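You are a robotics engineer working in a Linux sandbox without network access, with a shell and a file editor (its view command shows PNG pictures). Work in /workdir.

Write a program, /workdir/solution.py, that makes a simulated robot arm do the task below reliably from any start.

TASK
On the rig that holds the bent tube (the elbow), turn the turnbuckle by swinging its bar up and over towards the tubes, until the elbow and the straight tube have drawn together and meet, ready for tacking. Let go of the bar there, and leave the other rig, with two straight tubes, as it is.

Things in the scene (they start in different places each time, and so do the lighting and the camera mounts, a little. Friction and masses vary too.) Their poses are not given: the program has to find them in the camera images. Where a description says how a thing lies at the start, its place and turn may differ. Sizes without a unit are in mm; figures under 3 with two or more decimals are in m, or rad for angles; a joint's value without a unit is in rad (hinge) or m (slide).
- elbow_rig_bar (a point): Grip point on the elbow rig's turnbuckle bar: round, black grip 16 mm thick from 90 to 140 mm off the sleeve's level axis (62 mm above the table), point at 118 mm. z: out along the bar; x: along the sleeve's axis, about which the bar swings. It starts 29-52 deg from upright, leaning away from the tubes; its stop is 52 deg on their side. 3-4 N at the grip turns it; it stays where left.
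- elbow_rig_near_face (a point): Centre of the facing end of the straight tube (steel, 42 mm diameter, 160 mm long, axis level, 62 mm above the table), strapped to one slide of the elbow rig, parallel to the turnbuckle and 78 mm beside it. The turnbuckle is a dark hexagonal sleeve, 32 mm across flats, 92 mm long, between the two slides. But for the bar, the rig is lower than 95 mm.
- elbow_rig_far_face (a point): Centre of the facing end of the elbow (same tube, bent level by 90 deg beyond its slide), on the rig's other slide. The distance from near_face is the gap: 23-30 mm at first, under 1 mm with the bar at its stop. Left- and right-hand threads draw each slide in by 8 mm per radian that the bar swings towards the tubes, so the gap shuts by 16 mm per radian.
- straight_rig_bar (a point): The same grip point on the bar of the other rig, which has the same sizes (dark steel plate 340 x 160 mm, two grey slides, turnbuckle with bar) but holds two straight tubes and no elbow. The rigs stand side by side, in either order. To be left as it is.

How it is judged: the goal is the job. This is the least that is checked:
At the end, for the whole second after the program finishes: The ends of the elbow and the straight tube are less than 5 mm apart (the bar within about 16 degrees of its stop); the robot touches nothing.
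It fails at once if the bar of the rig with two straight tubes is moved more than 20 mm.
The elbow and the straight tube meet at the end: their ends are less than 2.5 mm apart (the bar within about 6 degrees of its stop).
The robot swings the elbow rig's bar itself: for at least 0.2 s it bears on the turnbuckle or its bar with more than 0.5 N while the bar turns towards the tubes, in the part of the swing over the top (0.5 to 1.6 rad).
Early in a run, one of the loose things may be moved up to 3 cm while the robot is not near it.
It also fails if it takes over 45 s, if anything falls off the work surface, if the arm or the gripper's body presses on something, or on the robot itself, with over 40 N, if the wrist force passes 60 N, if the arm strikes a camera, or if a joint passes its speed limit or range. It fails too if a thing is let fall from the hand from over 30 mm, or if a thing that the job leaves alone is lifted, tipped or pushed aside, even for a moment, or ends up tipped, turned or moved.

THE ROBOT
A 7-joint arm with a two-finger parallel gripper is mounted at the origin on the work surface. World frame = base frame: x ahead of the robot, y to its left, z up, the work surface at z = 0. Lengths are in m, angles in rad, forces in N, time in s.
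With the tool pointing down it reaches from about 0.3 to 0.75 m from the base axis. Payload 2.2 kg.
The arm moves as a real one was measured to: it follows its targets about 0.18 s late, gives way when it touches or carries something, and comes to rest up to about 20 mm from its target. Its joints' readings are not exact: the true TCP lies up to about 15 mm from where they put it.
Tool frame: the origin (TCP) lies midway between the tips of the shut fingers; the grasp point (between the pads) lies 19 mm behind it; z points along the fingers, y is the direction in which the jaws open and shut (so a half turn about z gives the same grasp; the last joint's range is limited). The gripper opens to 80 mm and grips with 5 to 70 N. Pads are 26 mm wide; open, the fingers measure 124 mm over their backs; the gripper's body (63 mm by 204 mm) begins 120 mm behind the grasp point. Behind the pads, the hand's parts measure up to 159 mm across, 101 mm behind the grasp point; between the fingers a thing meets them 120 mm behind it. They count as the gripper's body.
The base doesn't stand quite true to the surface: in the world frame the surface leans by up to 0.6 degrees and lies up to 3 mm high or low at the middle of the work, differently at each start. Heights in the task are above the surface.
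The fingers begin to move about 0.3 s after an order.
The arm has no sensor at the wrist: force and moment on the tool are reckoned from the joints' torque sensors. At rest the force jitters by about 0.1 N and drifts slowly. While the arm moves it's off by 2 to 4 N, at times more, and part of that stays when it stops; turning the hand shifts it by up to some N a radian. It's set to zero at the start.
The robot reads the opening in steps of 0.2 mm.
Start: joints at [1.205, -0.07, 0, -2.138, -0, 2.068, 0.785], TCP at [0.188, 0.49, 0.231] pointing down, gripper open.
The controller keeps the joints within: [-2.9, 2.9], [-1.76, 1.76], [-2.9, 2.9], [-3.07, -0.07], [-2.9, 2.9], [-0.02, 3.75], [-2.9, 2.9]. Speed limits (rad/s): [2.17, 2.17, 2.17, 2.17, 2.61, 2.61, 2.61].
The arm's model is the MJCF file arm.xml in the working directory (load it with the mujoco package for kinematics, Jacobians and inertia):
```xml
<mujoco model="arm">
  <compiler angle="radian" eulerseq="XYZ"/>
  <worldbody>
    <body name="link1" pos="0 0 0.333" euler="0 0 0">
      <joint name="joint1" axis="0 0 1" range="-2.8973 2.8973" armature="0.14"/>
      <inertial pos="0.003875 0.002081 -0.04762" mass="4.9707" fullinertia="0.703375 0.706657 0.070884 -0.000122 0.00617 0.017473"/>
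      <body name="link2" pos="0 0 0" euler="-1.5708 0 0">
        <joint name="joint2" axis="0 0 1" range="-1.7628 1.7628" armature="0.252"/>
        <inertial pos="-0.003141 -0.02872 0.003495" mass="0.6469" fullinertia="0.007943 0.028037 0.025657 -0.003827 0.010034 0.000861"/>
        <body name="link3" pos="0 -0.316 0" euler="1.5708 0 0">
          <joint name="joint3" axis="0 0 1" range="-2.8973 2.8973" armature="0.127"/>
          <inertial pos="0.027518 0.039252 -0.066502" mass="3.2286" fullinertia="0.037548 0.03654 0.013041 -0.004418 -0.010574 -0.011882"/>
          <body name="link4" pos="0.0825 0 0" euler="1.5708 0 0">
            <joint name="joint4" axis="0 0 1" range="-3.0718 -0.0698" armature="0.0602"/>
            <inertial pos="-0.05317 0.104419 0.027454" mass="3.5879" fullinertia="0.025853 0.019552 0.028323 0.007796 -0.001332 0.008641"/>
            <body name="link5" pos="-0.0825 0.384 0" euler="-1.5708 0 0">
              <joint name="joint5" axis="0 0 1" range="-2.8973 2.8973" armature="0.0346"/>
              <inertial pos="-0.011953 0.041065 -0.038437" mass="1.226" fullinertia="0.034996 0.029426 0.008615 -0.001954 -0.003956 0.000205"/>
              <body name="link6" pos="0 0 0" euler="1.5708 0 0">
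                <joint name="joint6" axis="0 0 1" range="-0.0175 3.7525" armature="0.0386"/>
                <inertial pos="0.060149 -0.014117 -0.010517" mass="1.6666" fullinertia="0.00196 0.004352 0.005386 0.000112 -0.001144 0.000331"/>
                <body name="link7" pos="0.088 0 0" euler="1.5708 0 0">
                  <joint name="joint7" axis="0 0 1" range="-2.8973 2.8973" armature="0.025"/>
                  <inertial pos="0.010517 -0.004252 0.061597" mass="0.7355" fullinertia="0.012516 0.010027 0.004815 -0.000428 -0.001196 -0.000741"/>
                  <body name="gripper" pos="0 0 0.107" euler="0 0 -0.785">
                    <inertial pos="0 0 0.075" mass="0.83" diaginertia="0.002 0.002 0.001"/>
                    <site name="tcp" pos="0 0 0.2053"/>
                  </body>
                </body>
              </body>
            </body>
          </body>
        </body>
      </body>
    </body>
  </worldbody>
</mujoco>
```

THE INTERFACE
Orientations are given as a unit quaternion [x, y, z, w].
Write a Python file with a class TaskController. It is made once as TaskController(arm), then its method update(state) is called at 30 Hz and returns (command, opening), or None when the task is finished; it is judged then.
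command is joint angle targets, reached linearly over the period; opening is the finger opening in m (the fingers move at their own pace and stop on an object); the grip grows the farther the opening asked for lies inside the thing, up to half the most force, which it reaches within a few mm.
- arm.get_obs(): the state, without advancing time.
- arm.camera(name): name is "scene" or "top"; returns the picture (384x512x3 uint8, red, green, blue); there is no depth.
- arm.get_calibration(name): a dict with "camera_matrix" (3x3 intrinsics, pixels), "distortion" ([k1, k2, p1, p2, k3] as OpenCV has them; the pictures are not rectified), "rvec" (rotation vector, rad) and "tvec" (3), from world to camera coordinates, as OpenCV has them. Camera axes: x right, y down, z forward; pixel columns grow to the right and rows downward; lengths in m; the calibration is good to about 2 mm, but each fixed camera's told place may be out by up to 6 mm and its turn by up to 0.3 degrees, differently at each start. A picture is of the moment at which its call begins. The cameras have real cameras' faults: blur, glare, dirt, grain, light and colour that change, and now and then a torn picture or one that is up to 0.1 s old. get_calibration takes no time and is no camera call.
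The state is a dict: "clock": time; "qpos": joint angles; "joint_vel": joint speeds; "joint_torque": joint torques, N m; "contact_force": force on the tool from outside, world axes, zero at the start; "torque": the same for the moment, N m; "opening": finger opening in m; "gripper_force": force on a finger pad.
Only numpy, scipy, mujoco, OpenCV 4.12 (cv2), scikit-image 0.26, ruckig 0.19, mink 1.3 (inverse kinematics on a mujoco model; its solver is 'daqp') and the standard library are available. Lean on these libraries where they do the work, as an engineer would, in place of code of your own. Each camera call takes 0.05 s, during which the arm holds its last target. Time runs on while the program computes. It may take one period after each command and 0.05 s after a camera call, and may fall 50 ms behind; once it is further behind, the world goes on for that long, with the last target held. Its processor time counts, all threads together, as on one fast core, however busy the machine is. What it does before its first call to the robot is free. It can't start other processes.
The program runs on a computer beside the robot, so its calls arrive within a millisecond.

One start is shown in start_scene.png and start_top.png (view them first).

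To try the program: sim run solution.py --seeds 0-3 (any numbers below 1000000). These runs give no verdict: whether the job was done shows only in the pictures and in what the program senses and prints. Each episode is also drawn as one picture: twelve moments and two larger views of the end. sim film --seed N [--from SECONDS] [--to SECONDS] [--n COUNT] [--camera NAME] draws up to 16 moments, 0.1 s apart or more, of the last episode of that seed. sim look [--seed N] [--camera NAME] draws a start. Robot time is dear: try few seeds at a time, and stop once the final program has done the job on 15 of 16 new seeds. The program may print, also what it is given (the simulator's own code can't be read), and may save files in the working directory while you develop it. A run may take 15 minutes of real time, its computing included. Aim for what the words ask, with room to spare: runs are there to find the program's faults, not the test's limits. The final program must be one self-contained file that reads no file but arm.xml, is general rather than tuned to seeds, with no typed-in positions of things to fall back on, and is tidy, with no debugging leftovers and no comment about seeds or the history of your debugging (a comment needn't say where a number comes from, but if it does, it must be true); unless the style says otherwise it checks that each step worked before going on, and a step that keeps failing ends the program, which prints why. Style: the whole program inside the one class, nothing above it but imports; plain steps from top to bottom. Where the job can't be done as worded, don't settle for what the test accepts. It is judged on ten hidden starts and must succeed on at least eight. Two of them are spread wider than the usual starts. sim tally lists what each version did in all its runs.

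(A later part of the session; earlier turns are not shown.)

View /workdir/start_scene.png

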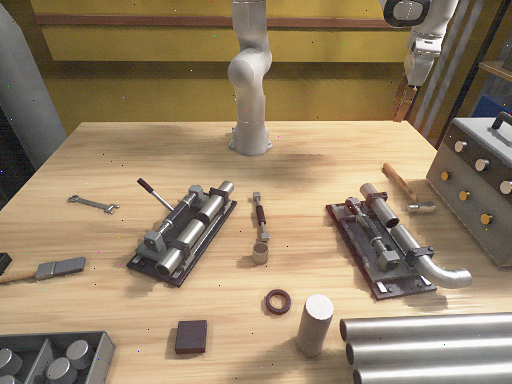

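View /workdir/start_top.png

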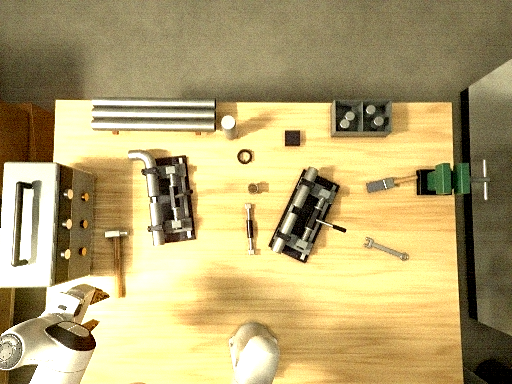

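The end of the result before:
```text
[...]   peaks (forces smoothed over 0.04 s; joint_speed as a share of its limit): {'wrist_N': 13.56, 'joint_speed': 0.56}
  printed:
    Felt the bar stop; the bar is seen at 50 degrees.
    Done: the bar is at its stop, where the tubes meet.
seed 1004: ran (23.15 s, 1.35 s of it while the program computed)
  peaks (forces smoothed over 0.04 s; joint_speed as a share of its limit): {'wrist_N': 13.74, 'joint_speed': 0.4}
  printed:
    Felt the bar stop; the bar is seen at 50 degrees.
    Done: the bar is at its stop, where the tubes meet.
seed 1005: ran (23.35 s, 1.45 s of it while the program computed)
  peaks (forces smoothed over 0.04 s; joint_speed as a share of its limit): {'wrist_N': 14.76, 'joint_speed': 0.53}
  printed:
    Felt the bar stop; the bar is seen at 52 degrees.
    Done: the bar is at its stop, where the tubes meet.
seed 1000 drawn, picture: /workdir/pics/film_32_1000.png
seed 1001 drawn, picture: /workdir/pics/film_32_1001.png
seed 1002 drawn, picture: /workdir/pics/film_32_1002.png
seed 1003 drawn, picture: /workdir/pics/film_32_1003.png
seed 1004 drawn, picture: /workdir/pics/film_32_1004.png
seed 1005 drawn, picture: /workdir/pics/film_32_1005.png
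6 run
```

```bash
cd /workdir; sim run solution.py --seeds 1006-1015 | grep -v drawn; sim tally; python3 - <<'E'
import cv2,glob,numpy as np
for k in range(2):
    t=[]
    for s in range(1000+8*k,1008+8*k):
        im=cv2.imread(sorted(glob.glob(f'pics/film_*_{s}.png'))[-1])[825:1045,700:1190]
        im=cv2.resize(im,None,fx=2,fy=2,interpolation=cv2.INTER_CUBIC);cv2.putText(im,str(s),(5,25),0,.8,(0,0,255),2);t.append(im)
    cv2.imwrite(f'end{k}.png',np.vstack([np.hstack(t[i:i+2]) for i in range(0,8,2)]))
E
```

View /workdir/end0.png

View /workdir/end1.png

```text
seed 1006: ran (25.32 s, 1.28 s of it while the program computed)
  peaks (forces smoothed over 0.04 s; joint_speed as a share of its limit): {'wrist_N': 10.46, 'joint_speed': 0.49}
  printed:
    Felt the bar stop; the bar is seen at 50 degrees.
    Done: the bar is at its stop, where the tubes meet.
seed 1007: ran (25.18 s, 1.45 s of it while the program computed)
  peaks (forces smoothed over 0.04 s; joint_speed as a share of its limit): {'wrist_N': 10.94, 'joint_speed': 0.45}
  printed:
    Felt the bar stop; the bar is seen at 50 degrees.
    Done: the bar is at its stop, where the tubes meet.
seed 1008: ran (25.07 s, 1.34 s of it while the program computed)
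  peaks (forces smoothed over 0.04 s; joint_speed as a share of its limit): {'wrist_N': 13.61, 'joint_speed': 0.48}
  printed:
    Felt the bar stop; the bar is seen at 50 degrees.
    Done: the bar is at its stop, where the tubes meet.
seed 1009: ran (23.91 s, 1.48 s of it while the program computed)
  peaks (forces smoothed over 0.04 s; joint_speed as a share of its limit): {'wrist_N': 13.97, 'joint_speed': 0.44}
  printed:
    Felt the bar stop; the bar is seen at 50 degrees.
    Done: the bar is at its stop, where the tubes meet.
seed 1010: ran (24.83 s, 1.5 s of it while the program computed)
  peaks (forces smoothed over 0.04 s; joint_speed as a share of its limit): {'wrist_N': 13.73, 'joint_speed': 0.49}
  printed:
    Felt the bar stop; the bar is seen at 52 degrees.
    Done: the bar is at its stop, where the tubes meet.
seed 1011: ran (24.97 s, 1.54 s of it while the program computed)
  peaks (forces smoothed over 0.04 s; joint_speed as a share of its limit): {'wrist_N': 12.49, 'joint_speed': 0.4}
  printed:
    Felt the bar stop; the bar is seen at 50 degrees.
    Done: the bar is at its stop, where the tubes meet.
seed 1012: ran (23.13 s, 1.27 s of it while the program computed)
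  peaks (forces smoothed over 0.04 s; joint_speed as a share of its limit): {'wrist_N': 12.34, 'joint_speed': 0.5}
  printed:
    Felt the bar stop; the bar is seen at 50 degrees.
    Done: the bar is at its stop, where the tubes meet.
seed 1013: ran (23.37 s, 1.4 s of it while the program computed)
  peaks (forces smoothed over 0.04 s; joint_speed as a share of its limit): {'wrist_N': 14.5, 'joint_speed': 0.42}
  printed:
    The fingers can't be made out; going by the joints' readings alone.
    Felt the bar stop; the bar is seen at 52 degrees.
    Done: the bar is at its stop, where the tubes meet.
seed 1014: ran (25.35 s, 1.45 s of it while the program computed)
  peaks (forces smoothed over 0.04 s; joint_speed as a share of its limit): {'wrist_N': 14.17, 'joint_speed': 0.46}
  printed:
    Felt the bar stop; the bar is seen at 52 degrees.
    Done: the bar is at its stop, where the tubes meet.
seed 1015: ran (25.73 s, 1.43 s of it while the program computed)
  peaks (forces smoothed over 0.04 s; joint_speed as a share of its limit): {'wrist_N': 12.53, 'joint_speed': 0.44}
  printed:
    Felt the bar stop; the bar is seen at 50 degrees.
    Done: the bar is at its stop, where the tubes meet.
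10 run
version 1, grab.py: 2 runs, on seeds 0-1; peak wrist force 0 N, highest fall 0 mm, largest shift of a thing to be left alone 0 mm
version 2, grab.py: 16 runs, on seeds 0-15; peak wrist force 0 N, highest fall 0 mm, largest shift of a thing to be left alone 0 mm
version 3, exp.py: 3 runs, on seeds 0-2; peak wrist force 24 N, highest fall 0 mm, largest shift of a thing to be left alone 0 mm
version 4, dbg.py: 4 runs, on seeds 4,9,11,14; peak wrist force 15 N, highest fall 0 mm, largest shift of a thing to be left alone 0 mm
version 5, fault.py: 1 runs, on seeds 1; peak wrist force 15 N, highest fall 0 mm, largest shift of a thing to be left alone 0 mm
version 6, solution.py as it stands: 16 runs, on seeds 1000-1015; peak wrist force 17 N, highest fall 0 mm, largest shift of a thing to be left alone 0 mm
```

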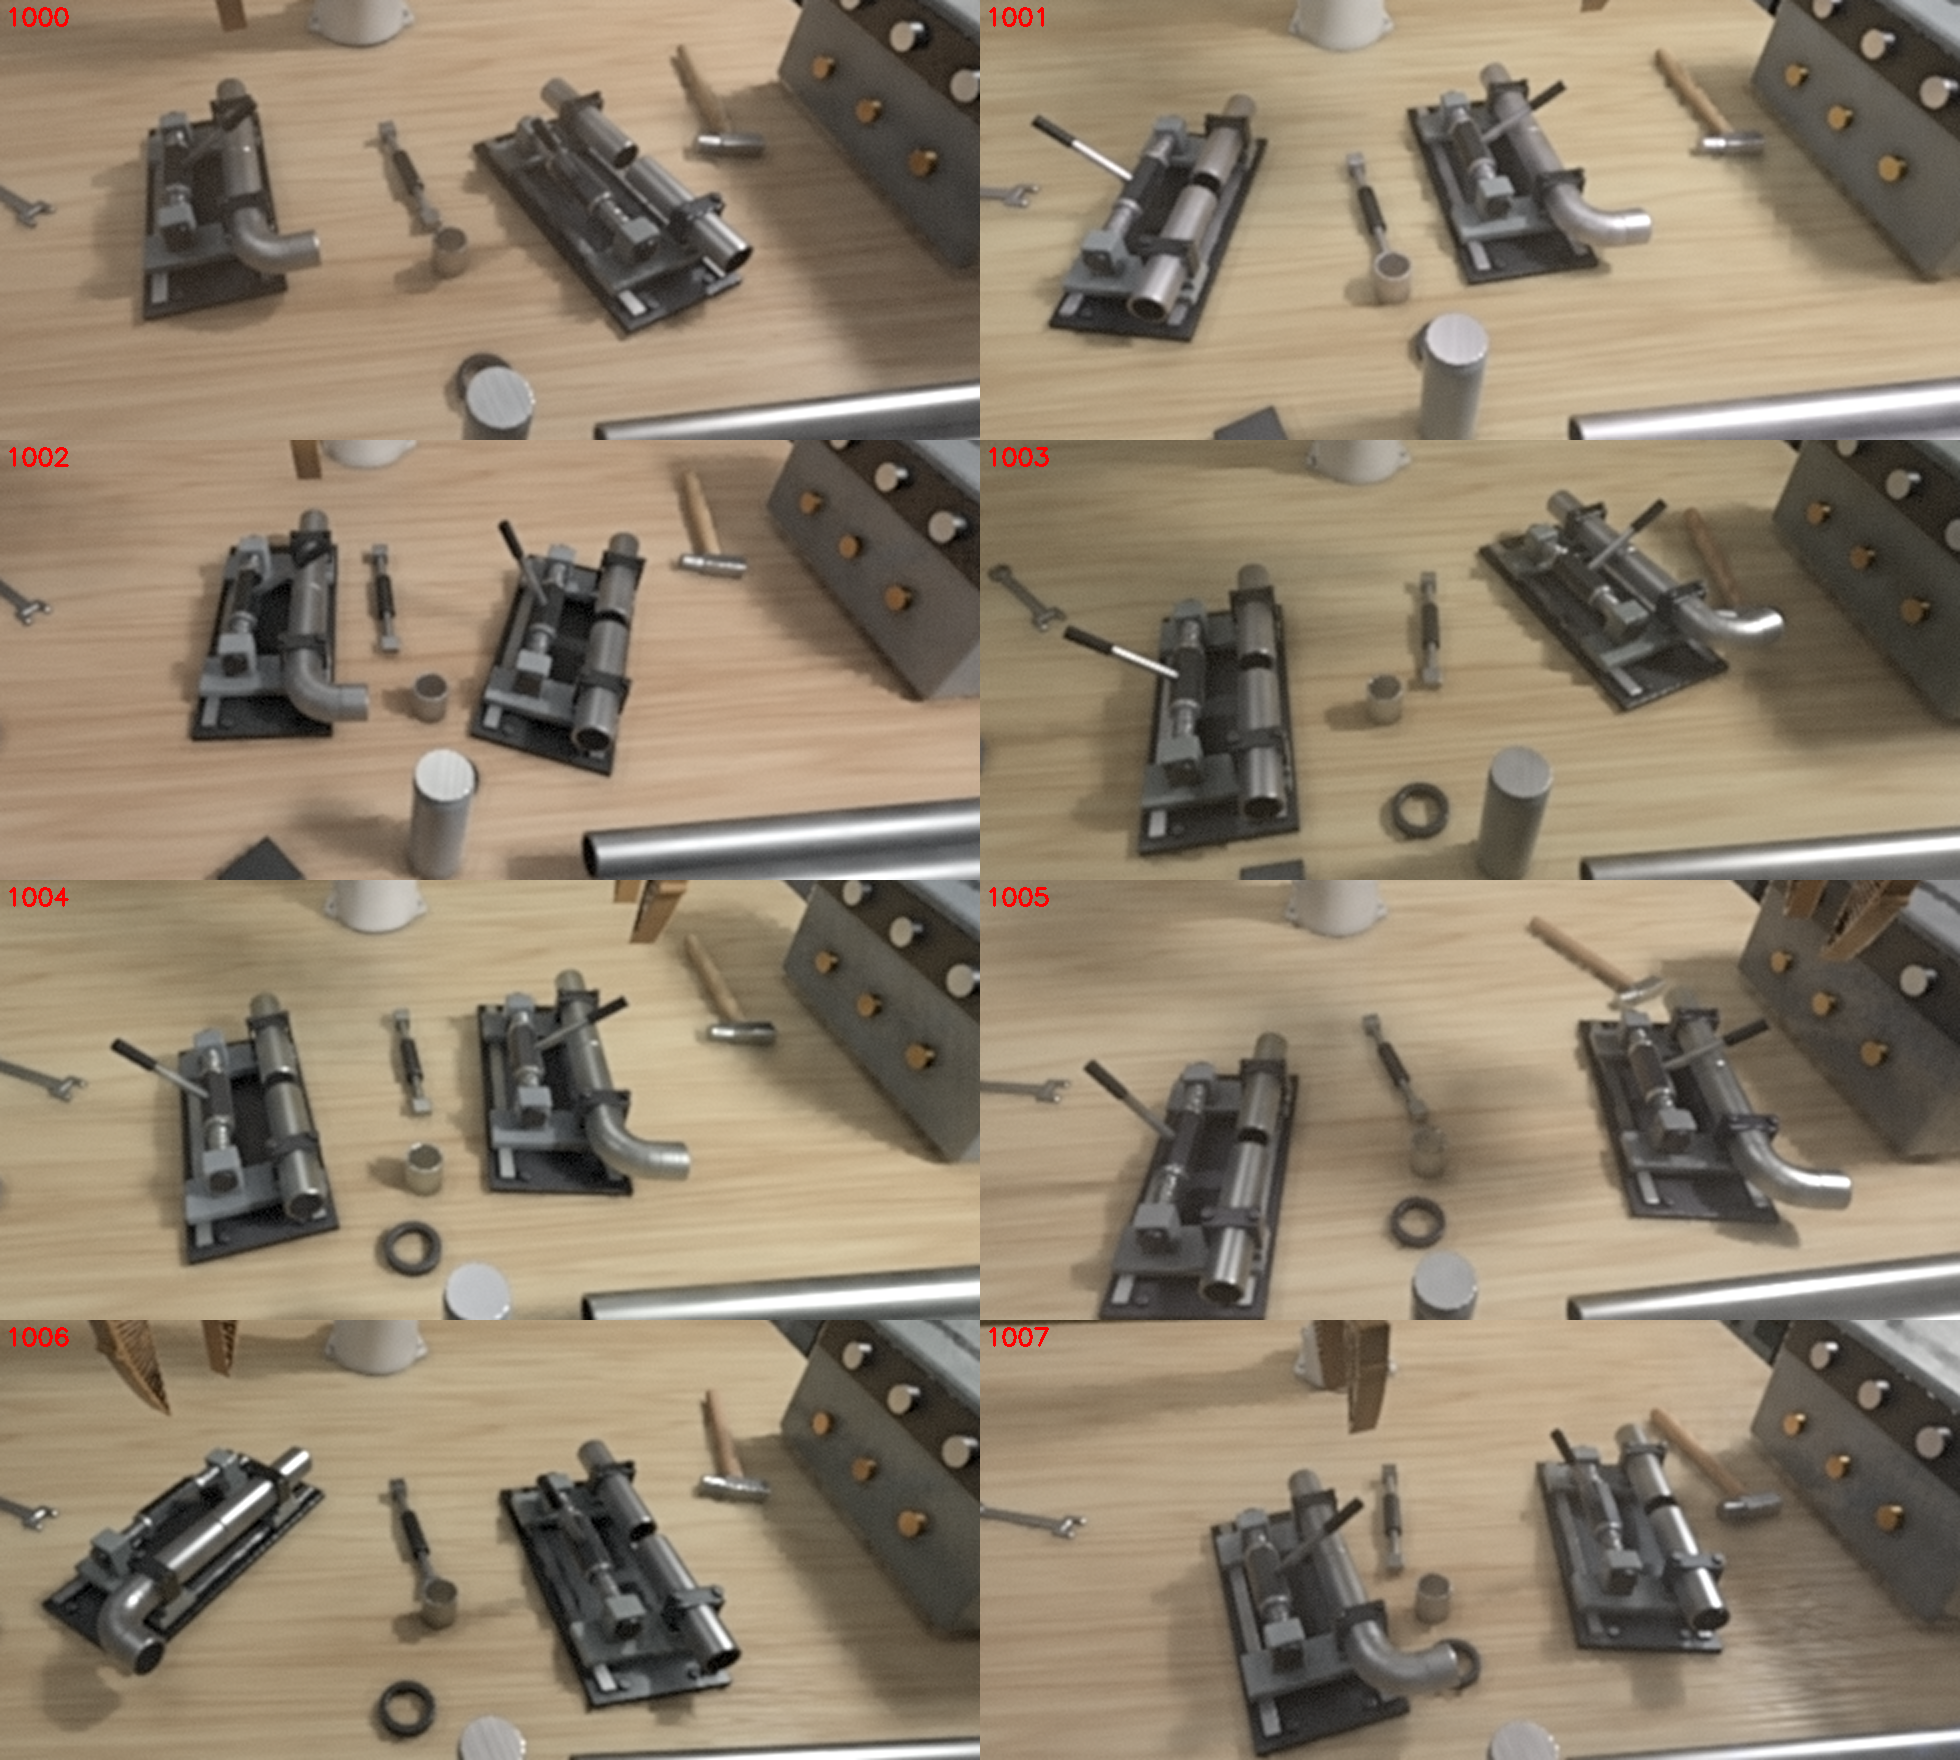

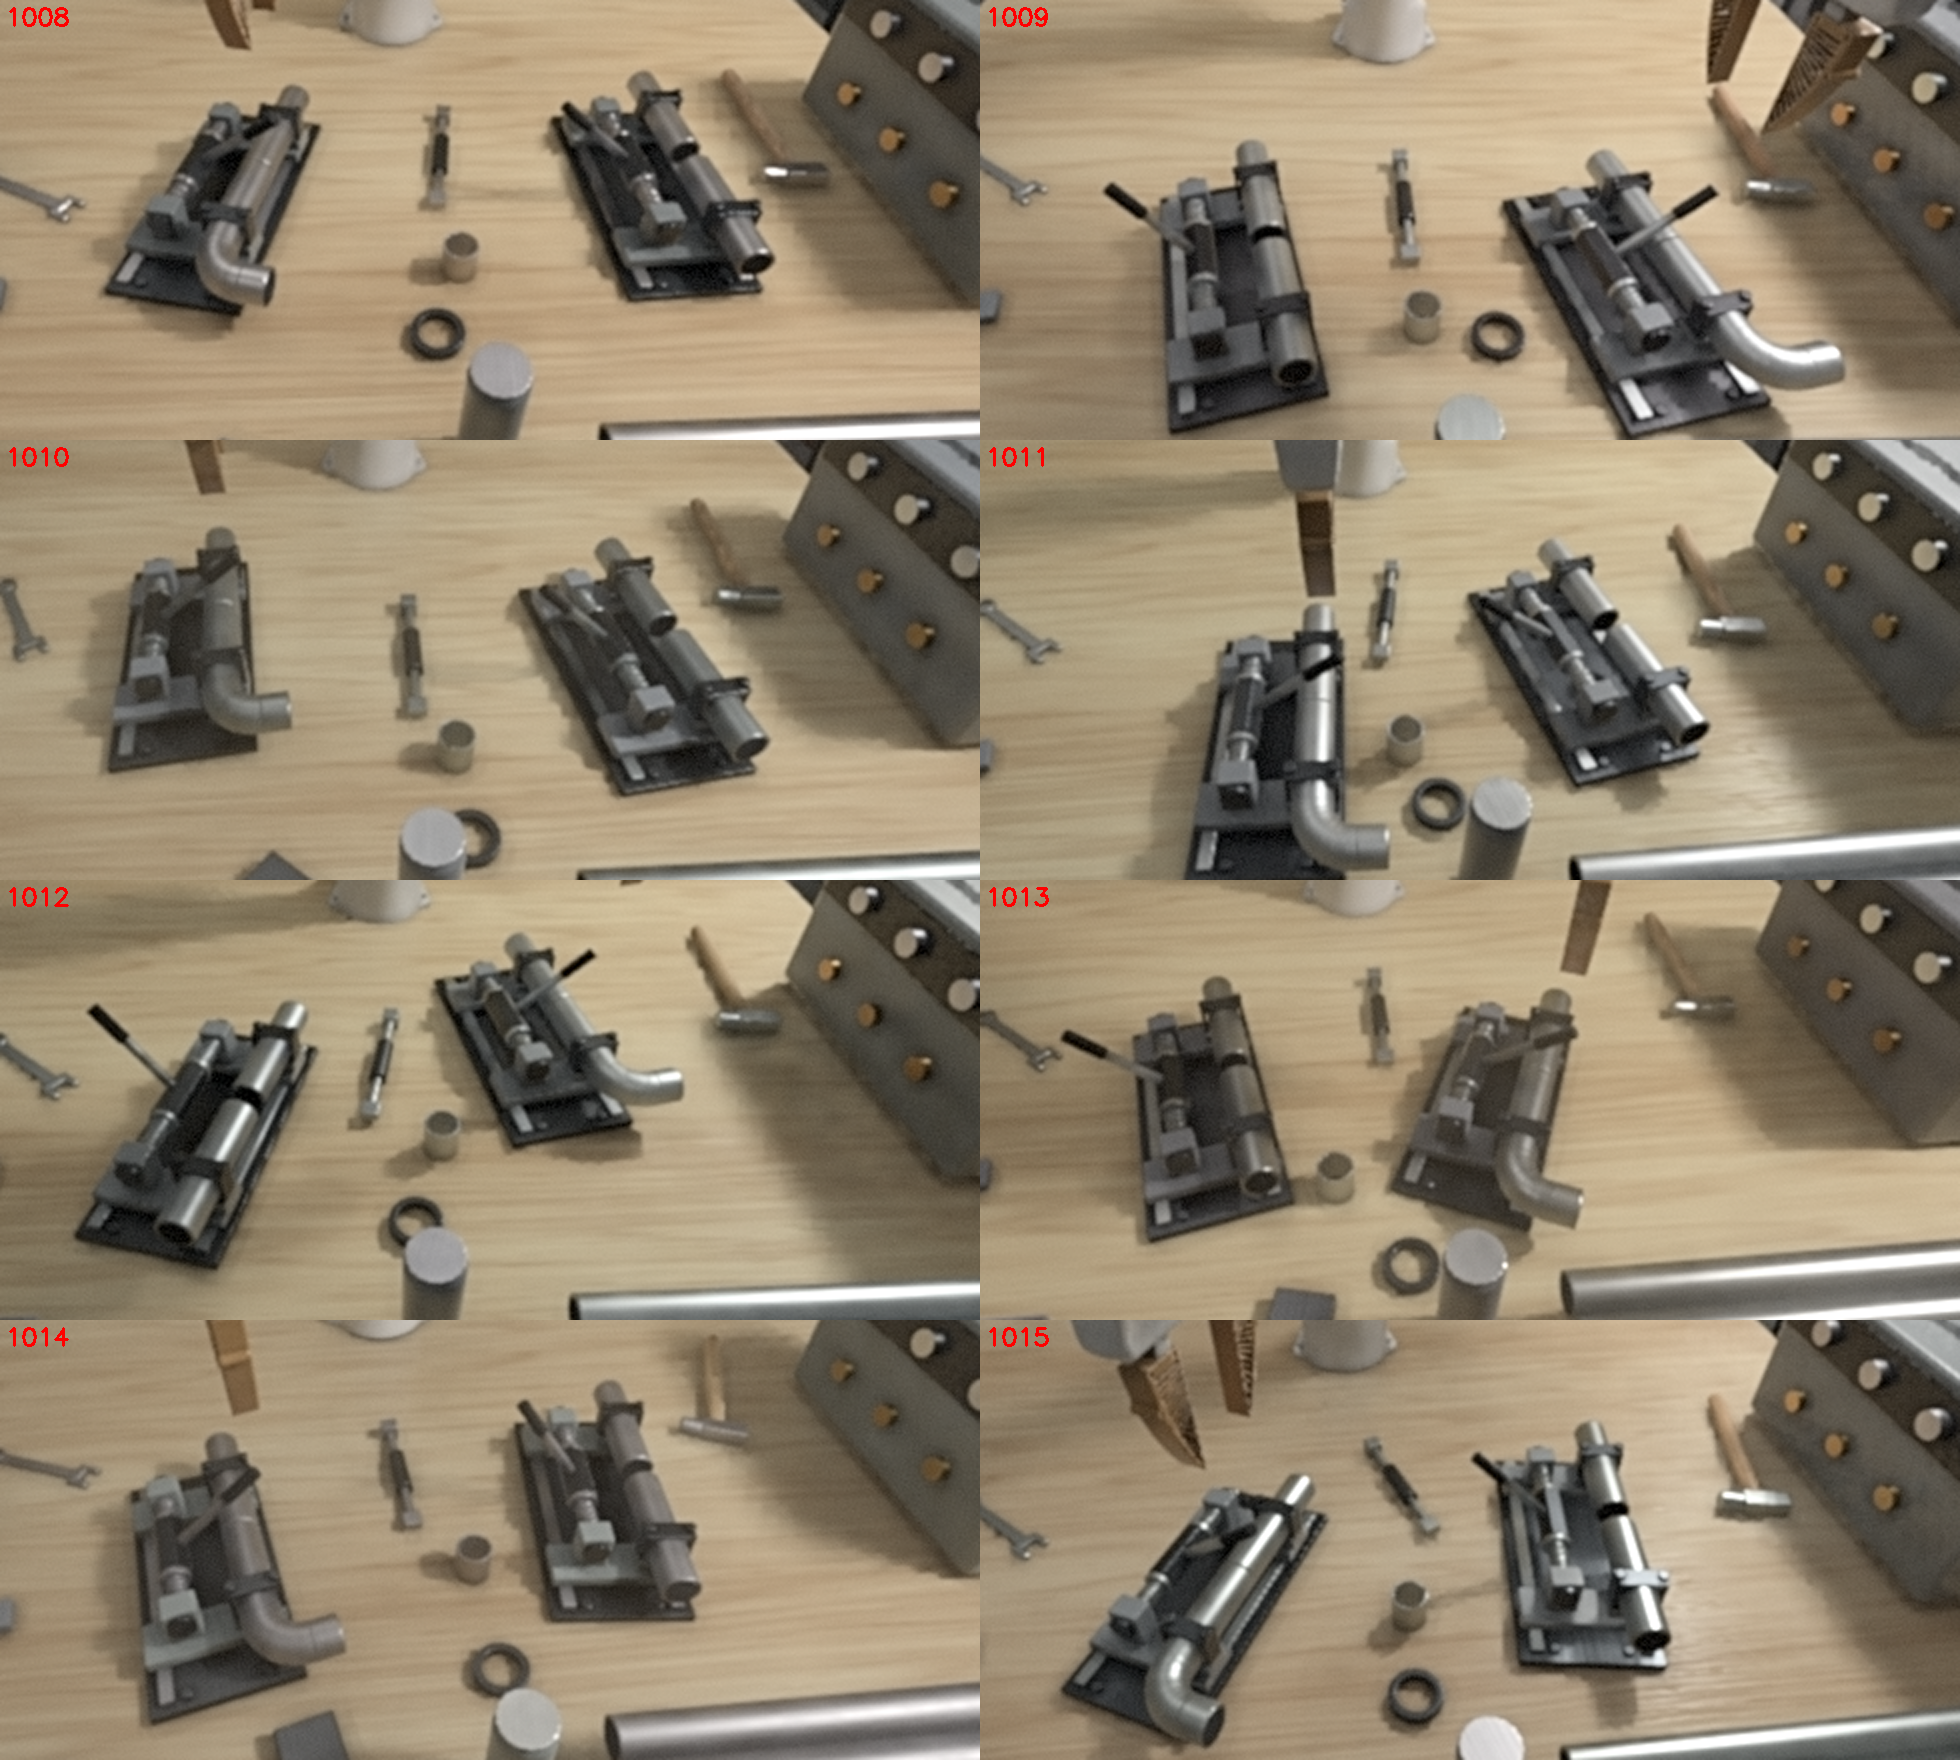

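```bash
cd /workdir; sed -n 1,175p solution.py; grep -niE "seed|debug|pickle|open\(" solution.py; sim tally | tail -1
```

```text
import cv2
import mink
import mujoco
import numpy as np
from scipy.optimize import least_squares
from scipy.spatial.transform import Rotation


class TaskController:
    """Shuts the gap on the elbow rig by swinging its turnbuckle bar over to the stop.

    The rigs are found by fitting a model of them to the pictures. The hand grips the bar with
    its jaws along the sleeve's axis and turns with it, taking a fresh grip half way.

    A rig's pose is (x, y, yaw) of its frame: origin on the table under the sleeve's middle,
    x along the sleeve, y towards the tubes. The bar's angle and the hand's tilt are counted
    from upright, positive towards the tubes. Methods that move the arm are generators that
    yield one command per period.
    """

    PERIOD = 1 / 30
    LAG = 0.2                    # the arm follows its targets about this late
    JOINT_SLACK = np.array([0.008, 0.015, 0.006, 0.02, 0.008, 0.02, 0.016])  # lost to friction
    TRIM_FADE = 0.97             # per period of motion: a trim only suits the place it was found at
    GRASP_DEPTH = 0.019          # from the TCP back to the grasp point
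    EASY_REACH = 0.26, 0.67      # shoulder to wrist, the arm neither folded up nor stretched out
    HOVER_HEIGHT = 0.29
    OPEN = 0.078

    AXIS_HEIGHT = 0.062
    PLATE_OFFSET = 0.031         # from the sleeve's axis to the plate's middle
    GRIP_RADIUS = 0.116
    STOP = np.radians(52)
    SIGHT_ERROR = np.radians(9)  # allowed for in the bar's angle as seen
    LONGEST_STROKE = np.radians(58)
    STOP_FORCE = 11.0            # well above what turns the bar
    LAST_STROKE_TIME = 30.0      # a stroke begun later might not end in time
    GOOD_FIT = 0.35              # least share of the picture's variance that a rig must account for

    MISSED, STOPPED = "Missed the grip", "Felt the bar stop"
    COMMON, BAR, ELBOW, STRAIGHT = range(4)                                   # geom groups
    TABLE, PLATE, RAIL, SLIDE, STRAP, SCREW, SLEEVE, TUBE, SHAFT, GRIP = range(10)  # finishes

    class Failure(Exception):
        """A step has failed for good."""

    def __init__(self, arm):
        cv2.setNumThreads(1)
        self.rig = self.build_rig()
        self.rig_data = mujoco.MjData(self.rig)

        model = mujoco.MjModel.from_xml_path("arm.xml")
        model.joint("joint4").range[1] = -0.7  # keeps clear of the stretched-out singularity
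        self.planned = mink.Configuration(model)
        self.measured = mink.Configuration(model)
        self.tool_task = mink.FrameTask("tcp", "site", 1.0, 0.3, lm_damping=1.0)
        self.elbow_task = mink.PostureTask(model, [0, 0, 0.01, 0, 0, 0, 0])
        self.elbow_task.set_target(np.zeros(7))
        self.limits = [mink.ConfigurationLimit(model),
                       mink.VelocityLimit(model, {f"joint{i}": 1.5 for i in range(1, 8)})]

        self.arm = arm
        self.calibration = {name: arm.get_calibration(name) for name in ("scene", "top")}
        self.state = arm.get_obs()
        self.planned.update(self.state["qpos"])
        self.target = self.hand_pose()
        self.opening = self.OPEN
        self.slack = np.zeros(7)
        self.trim = np.zeros(7)
        self.pivot = self.axes = None  # the sleeve's middle and the rig's axes, as the joints read
        self.steps = self.run()

    def update(self, state):
        self.state = state
        try:
            return next(self.steps, None)
        except self.Failure as why:
            print("Stopped:", why)
            return None

    # ---- The job ----

    def run(self):
        # 1. Find the elbow rig while the arm is out of the way.
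        poses, pictures = self.find_elbow_rig()
        angles = np.radians(np.arange(-56, 57, 2.0))
        evidence = sum(self.bar_evidence(name, pictures[name], poses[name], angles) for name in poses)
        angle = angles[evidence.argmax()]
        seen = poses["scene"]
        pose = np.mean(list(poses.values()), axis=0)
        self.place_pivot(pose, np.zeros(3))

        # 2. Hover over the bar. See whether the rig has moved, and where the fingers truly are.
        yield from self.hover(self.grip_point(angle), arch=0.04)
        yield from self.settle()
        picture = self.picture("scene")
        moved = self.find_again(picture, seen) - seen
        seen, pose = seen + moved, pose + moved
        self.place_pivot(pose, self.aim_correction(pictures["scene"], picture, seen - pose))
        angle = angles[(evidence / 2 + self.bar_evidence("scene", picture, seen, angles)).argmax()]

        ruled_out = np.zeros(len(angles), bool)
        for _ in range(3):
            # 3. Swing the bar to its stop, let go and rise clear.
            outcome = yield from self.turn_bar(angle)
            yield from self.hover(self.hand_pose()[0])
            if outcome == self.MISSED:
                ruled_out |= abs(angles - angle) < np.radians(5)

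            # 4. The stop must be both felt and seen; if not, go on from where the bar is.
            evidence = self.bar_evidence("scene", self.picture("scene"), seen, angles)
            angle = angles[np.where(ruled_out, -np.inf, evidence).argmax()]
            print(f"{outcome}; the bar is seen at {np.degrees(angle):.0f} degrees.")
            if outcome == self.STOPPED and angle > self.STOP - self.SIGHT_ERROR:
                print("Done: the bar is at its stop, where the tubes meet.")
                return
            if self.state["clock"] > self.LAST_STROKE_TIME:
                raise self.Failure("the bar isn't known to be at its stop, with no time for another try")
        raise self.Failure("the bar isn't known to be at its stop after three tries")

    def turn_bar(self, angle):
        """Takes the bar to its stop in equal strokes. Ends with the hand open and says how it went."""
        point = self.grip_point(angle)
        strokes = max(1, int(np.ceil((self.STOP - angle) / self.LONGEST_STROKE)))
        for strokes_left in range(strokes, 0, -1):
            if self.state["clock"] > self.LAST_STROKE_TIME:
                return "Ran out of time"
            sweep = (self.STOP - angle) / strokes_left
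            tilt = self.first_tilt(angle, sweep)
            yield from self.move(point, self.hand_turn(tilt))
            yield from self.settle()
            yield from self.set_jaws(0.0)
            if not self.holding():
                yield from self.set_jaws(self.OPEN)
                return self.MISSED

            blocked = yield from self.swing(tilt, sweep, to_stop=strokes_left == 1)
            held = self.holding()
            point = self.hand_pose()[0]
            angle = self.polar(point)[0]
            yield from self.set_jaws(self.OPEN)
            if not held:
                return "Lost the grip"
            if blocked:
                return self.STOPPED
        return "Felt no stop"

    def swing(self, tilt, sweep, to_stop):
        """Turns the held bar, giving way to forces that don't turn it. True if it came to a stop."""
        start, radius, along = self.polar(self.hand_pose()[0])
        end = start + sweep + (0.6 if to_stop else 0.0)
        aim, speed, give, history, blocked = start, 0.0, np.zeros(2), [], False
        while self.holding() and aim < end and not blocked and len(history) * self.PERIOD < 6.0:
            angle, resistance, side_forces = self.bar_load()
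            history.append(angle)
            pressing = resistance > self.STOP_FORCE
            blocked = pressing and len(history) > 12 and angle - history[-12] < 0.015
            wanted = 0.0 if pressing else 0.5 if aim < start + sweep - 0.1 else 0.2
            speed += np.clip(wanted - speed, -2.0 * self.PERIOD, self.PERIOD)
            aim += speed * self.PERIOD
            give = np.clip(give + 0.002 * side_forces * self.PERIOD, -0.025, 0.025)
            self.trim *= self.TRIM_FADE
            # The hand's tilt keeps pace with the bar itself, so that the bar isn't twisted in the pads.
            turn = self.hand_turn(tilt + min(aim, angle + speed * self.LAG) - start)
            yield self.command(self.grip_point(aim, radius + give[0], along + give[1]), turn)

        # Ease off, so that the hand doesn't spring forward on letting go.
        for _ in range(18 if blocked else 9):
            if self.bar_load()[1] > 0.7 * self.STOP_FORCE:
                aim -= 0.15 * self.PERIOD
            yield self.command(self.grip_point(aim, radius + give[0], along + give[1]), self.target[1])
        return blocked

    def holding(self):
        return 0.009 < self.state["opening"] < 0.02 and self.state["gripper_force"] > 10
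version 6, solution.py as it stands: 16 runs, on seeds 1000-1015; peak wrist force 17 N, highest fall 0 mm, largest shift of a thing to be left alone 0 mm
```

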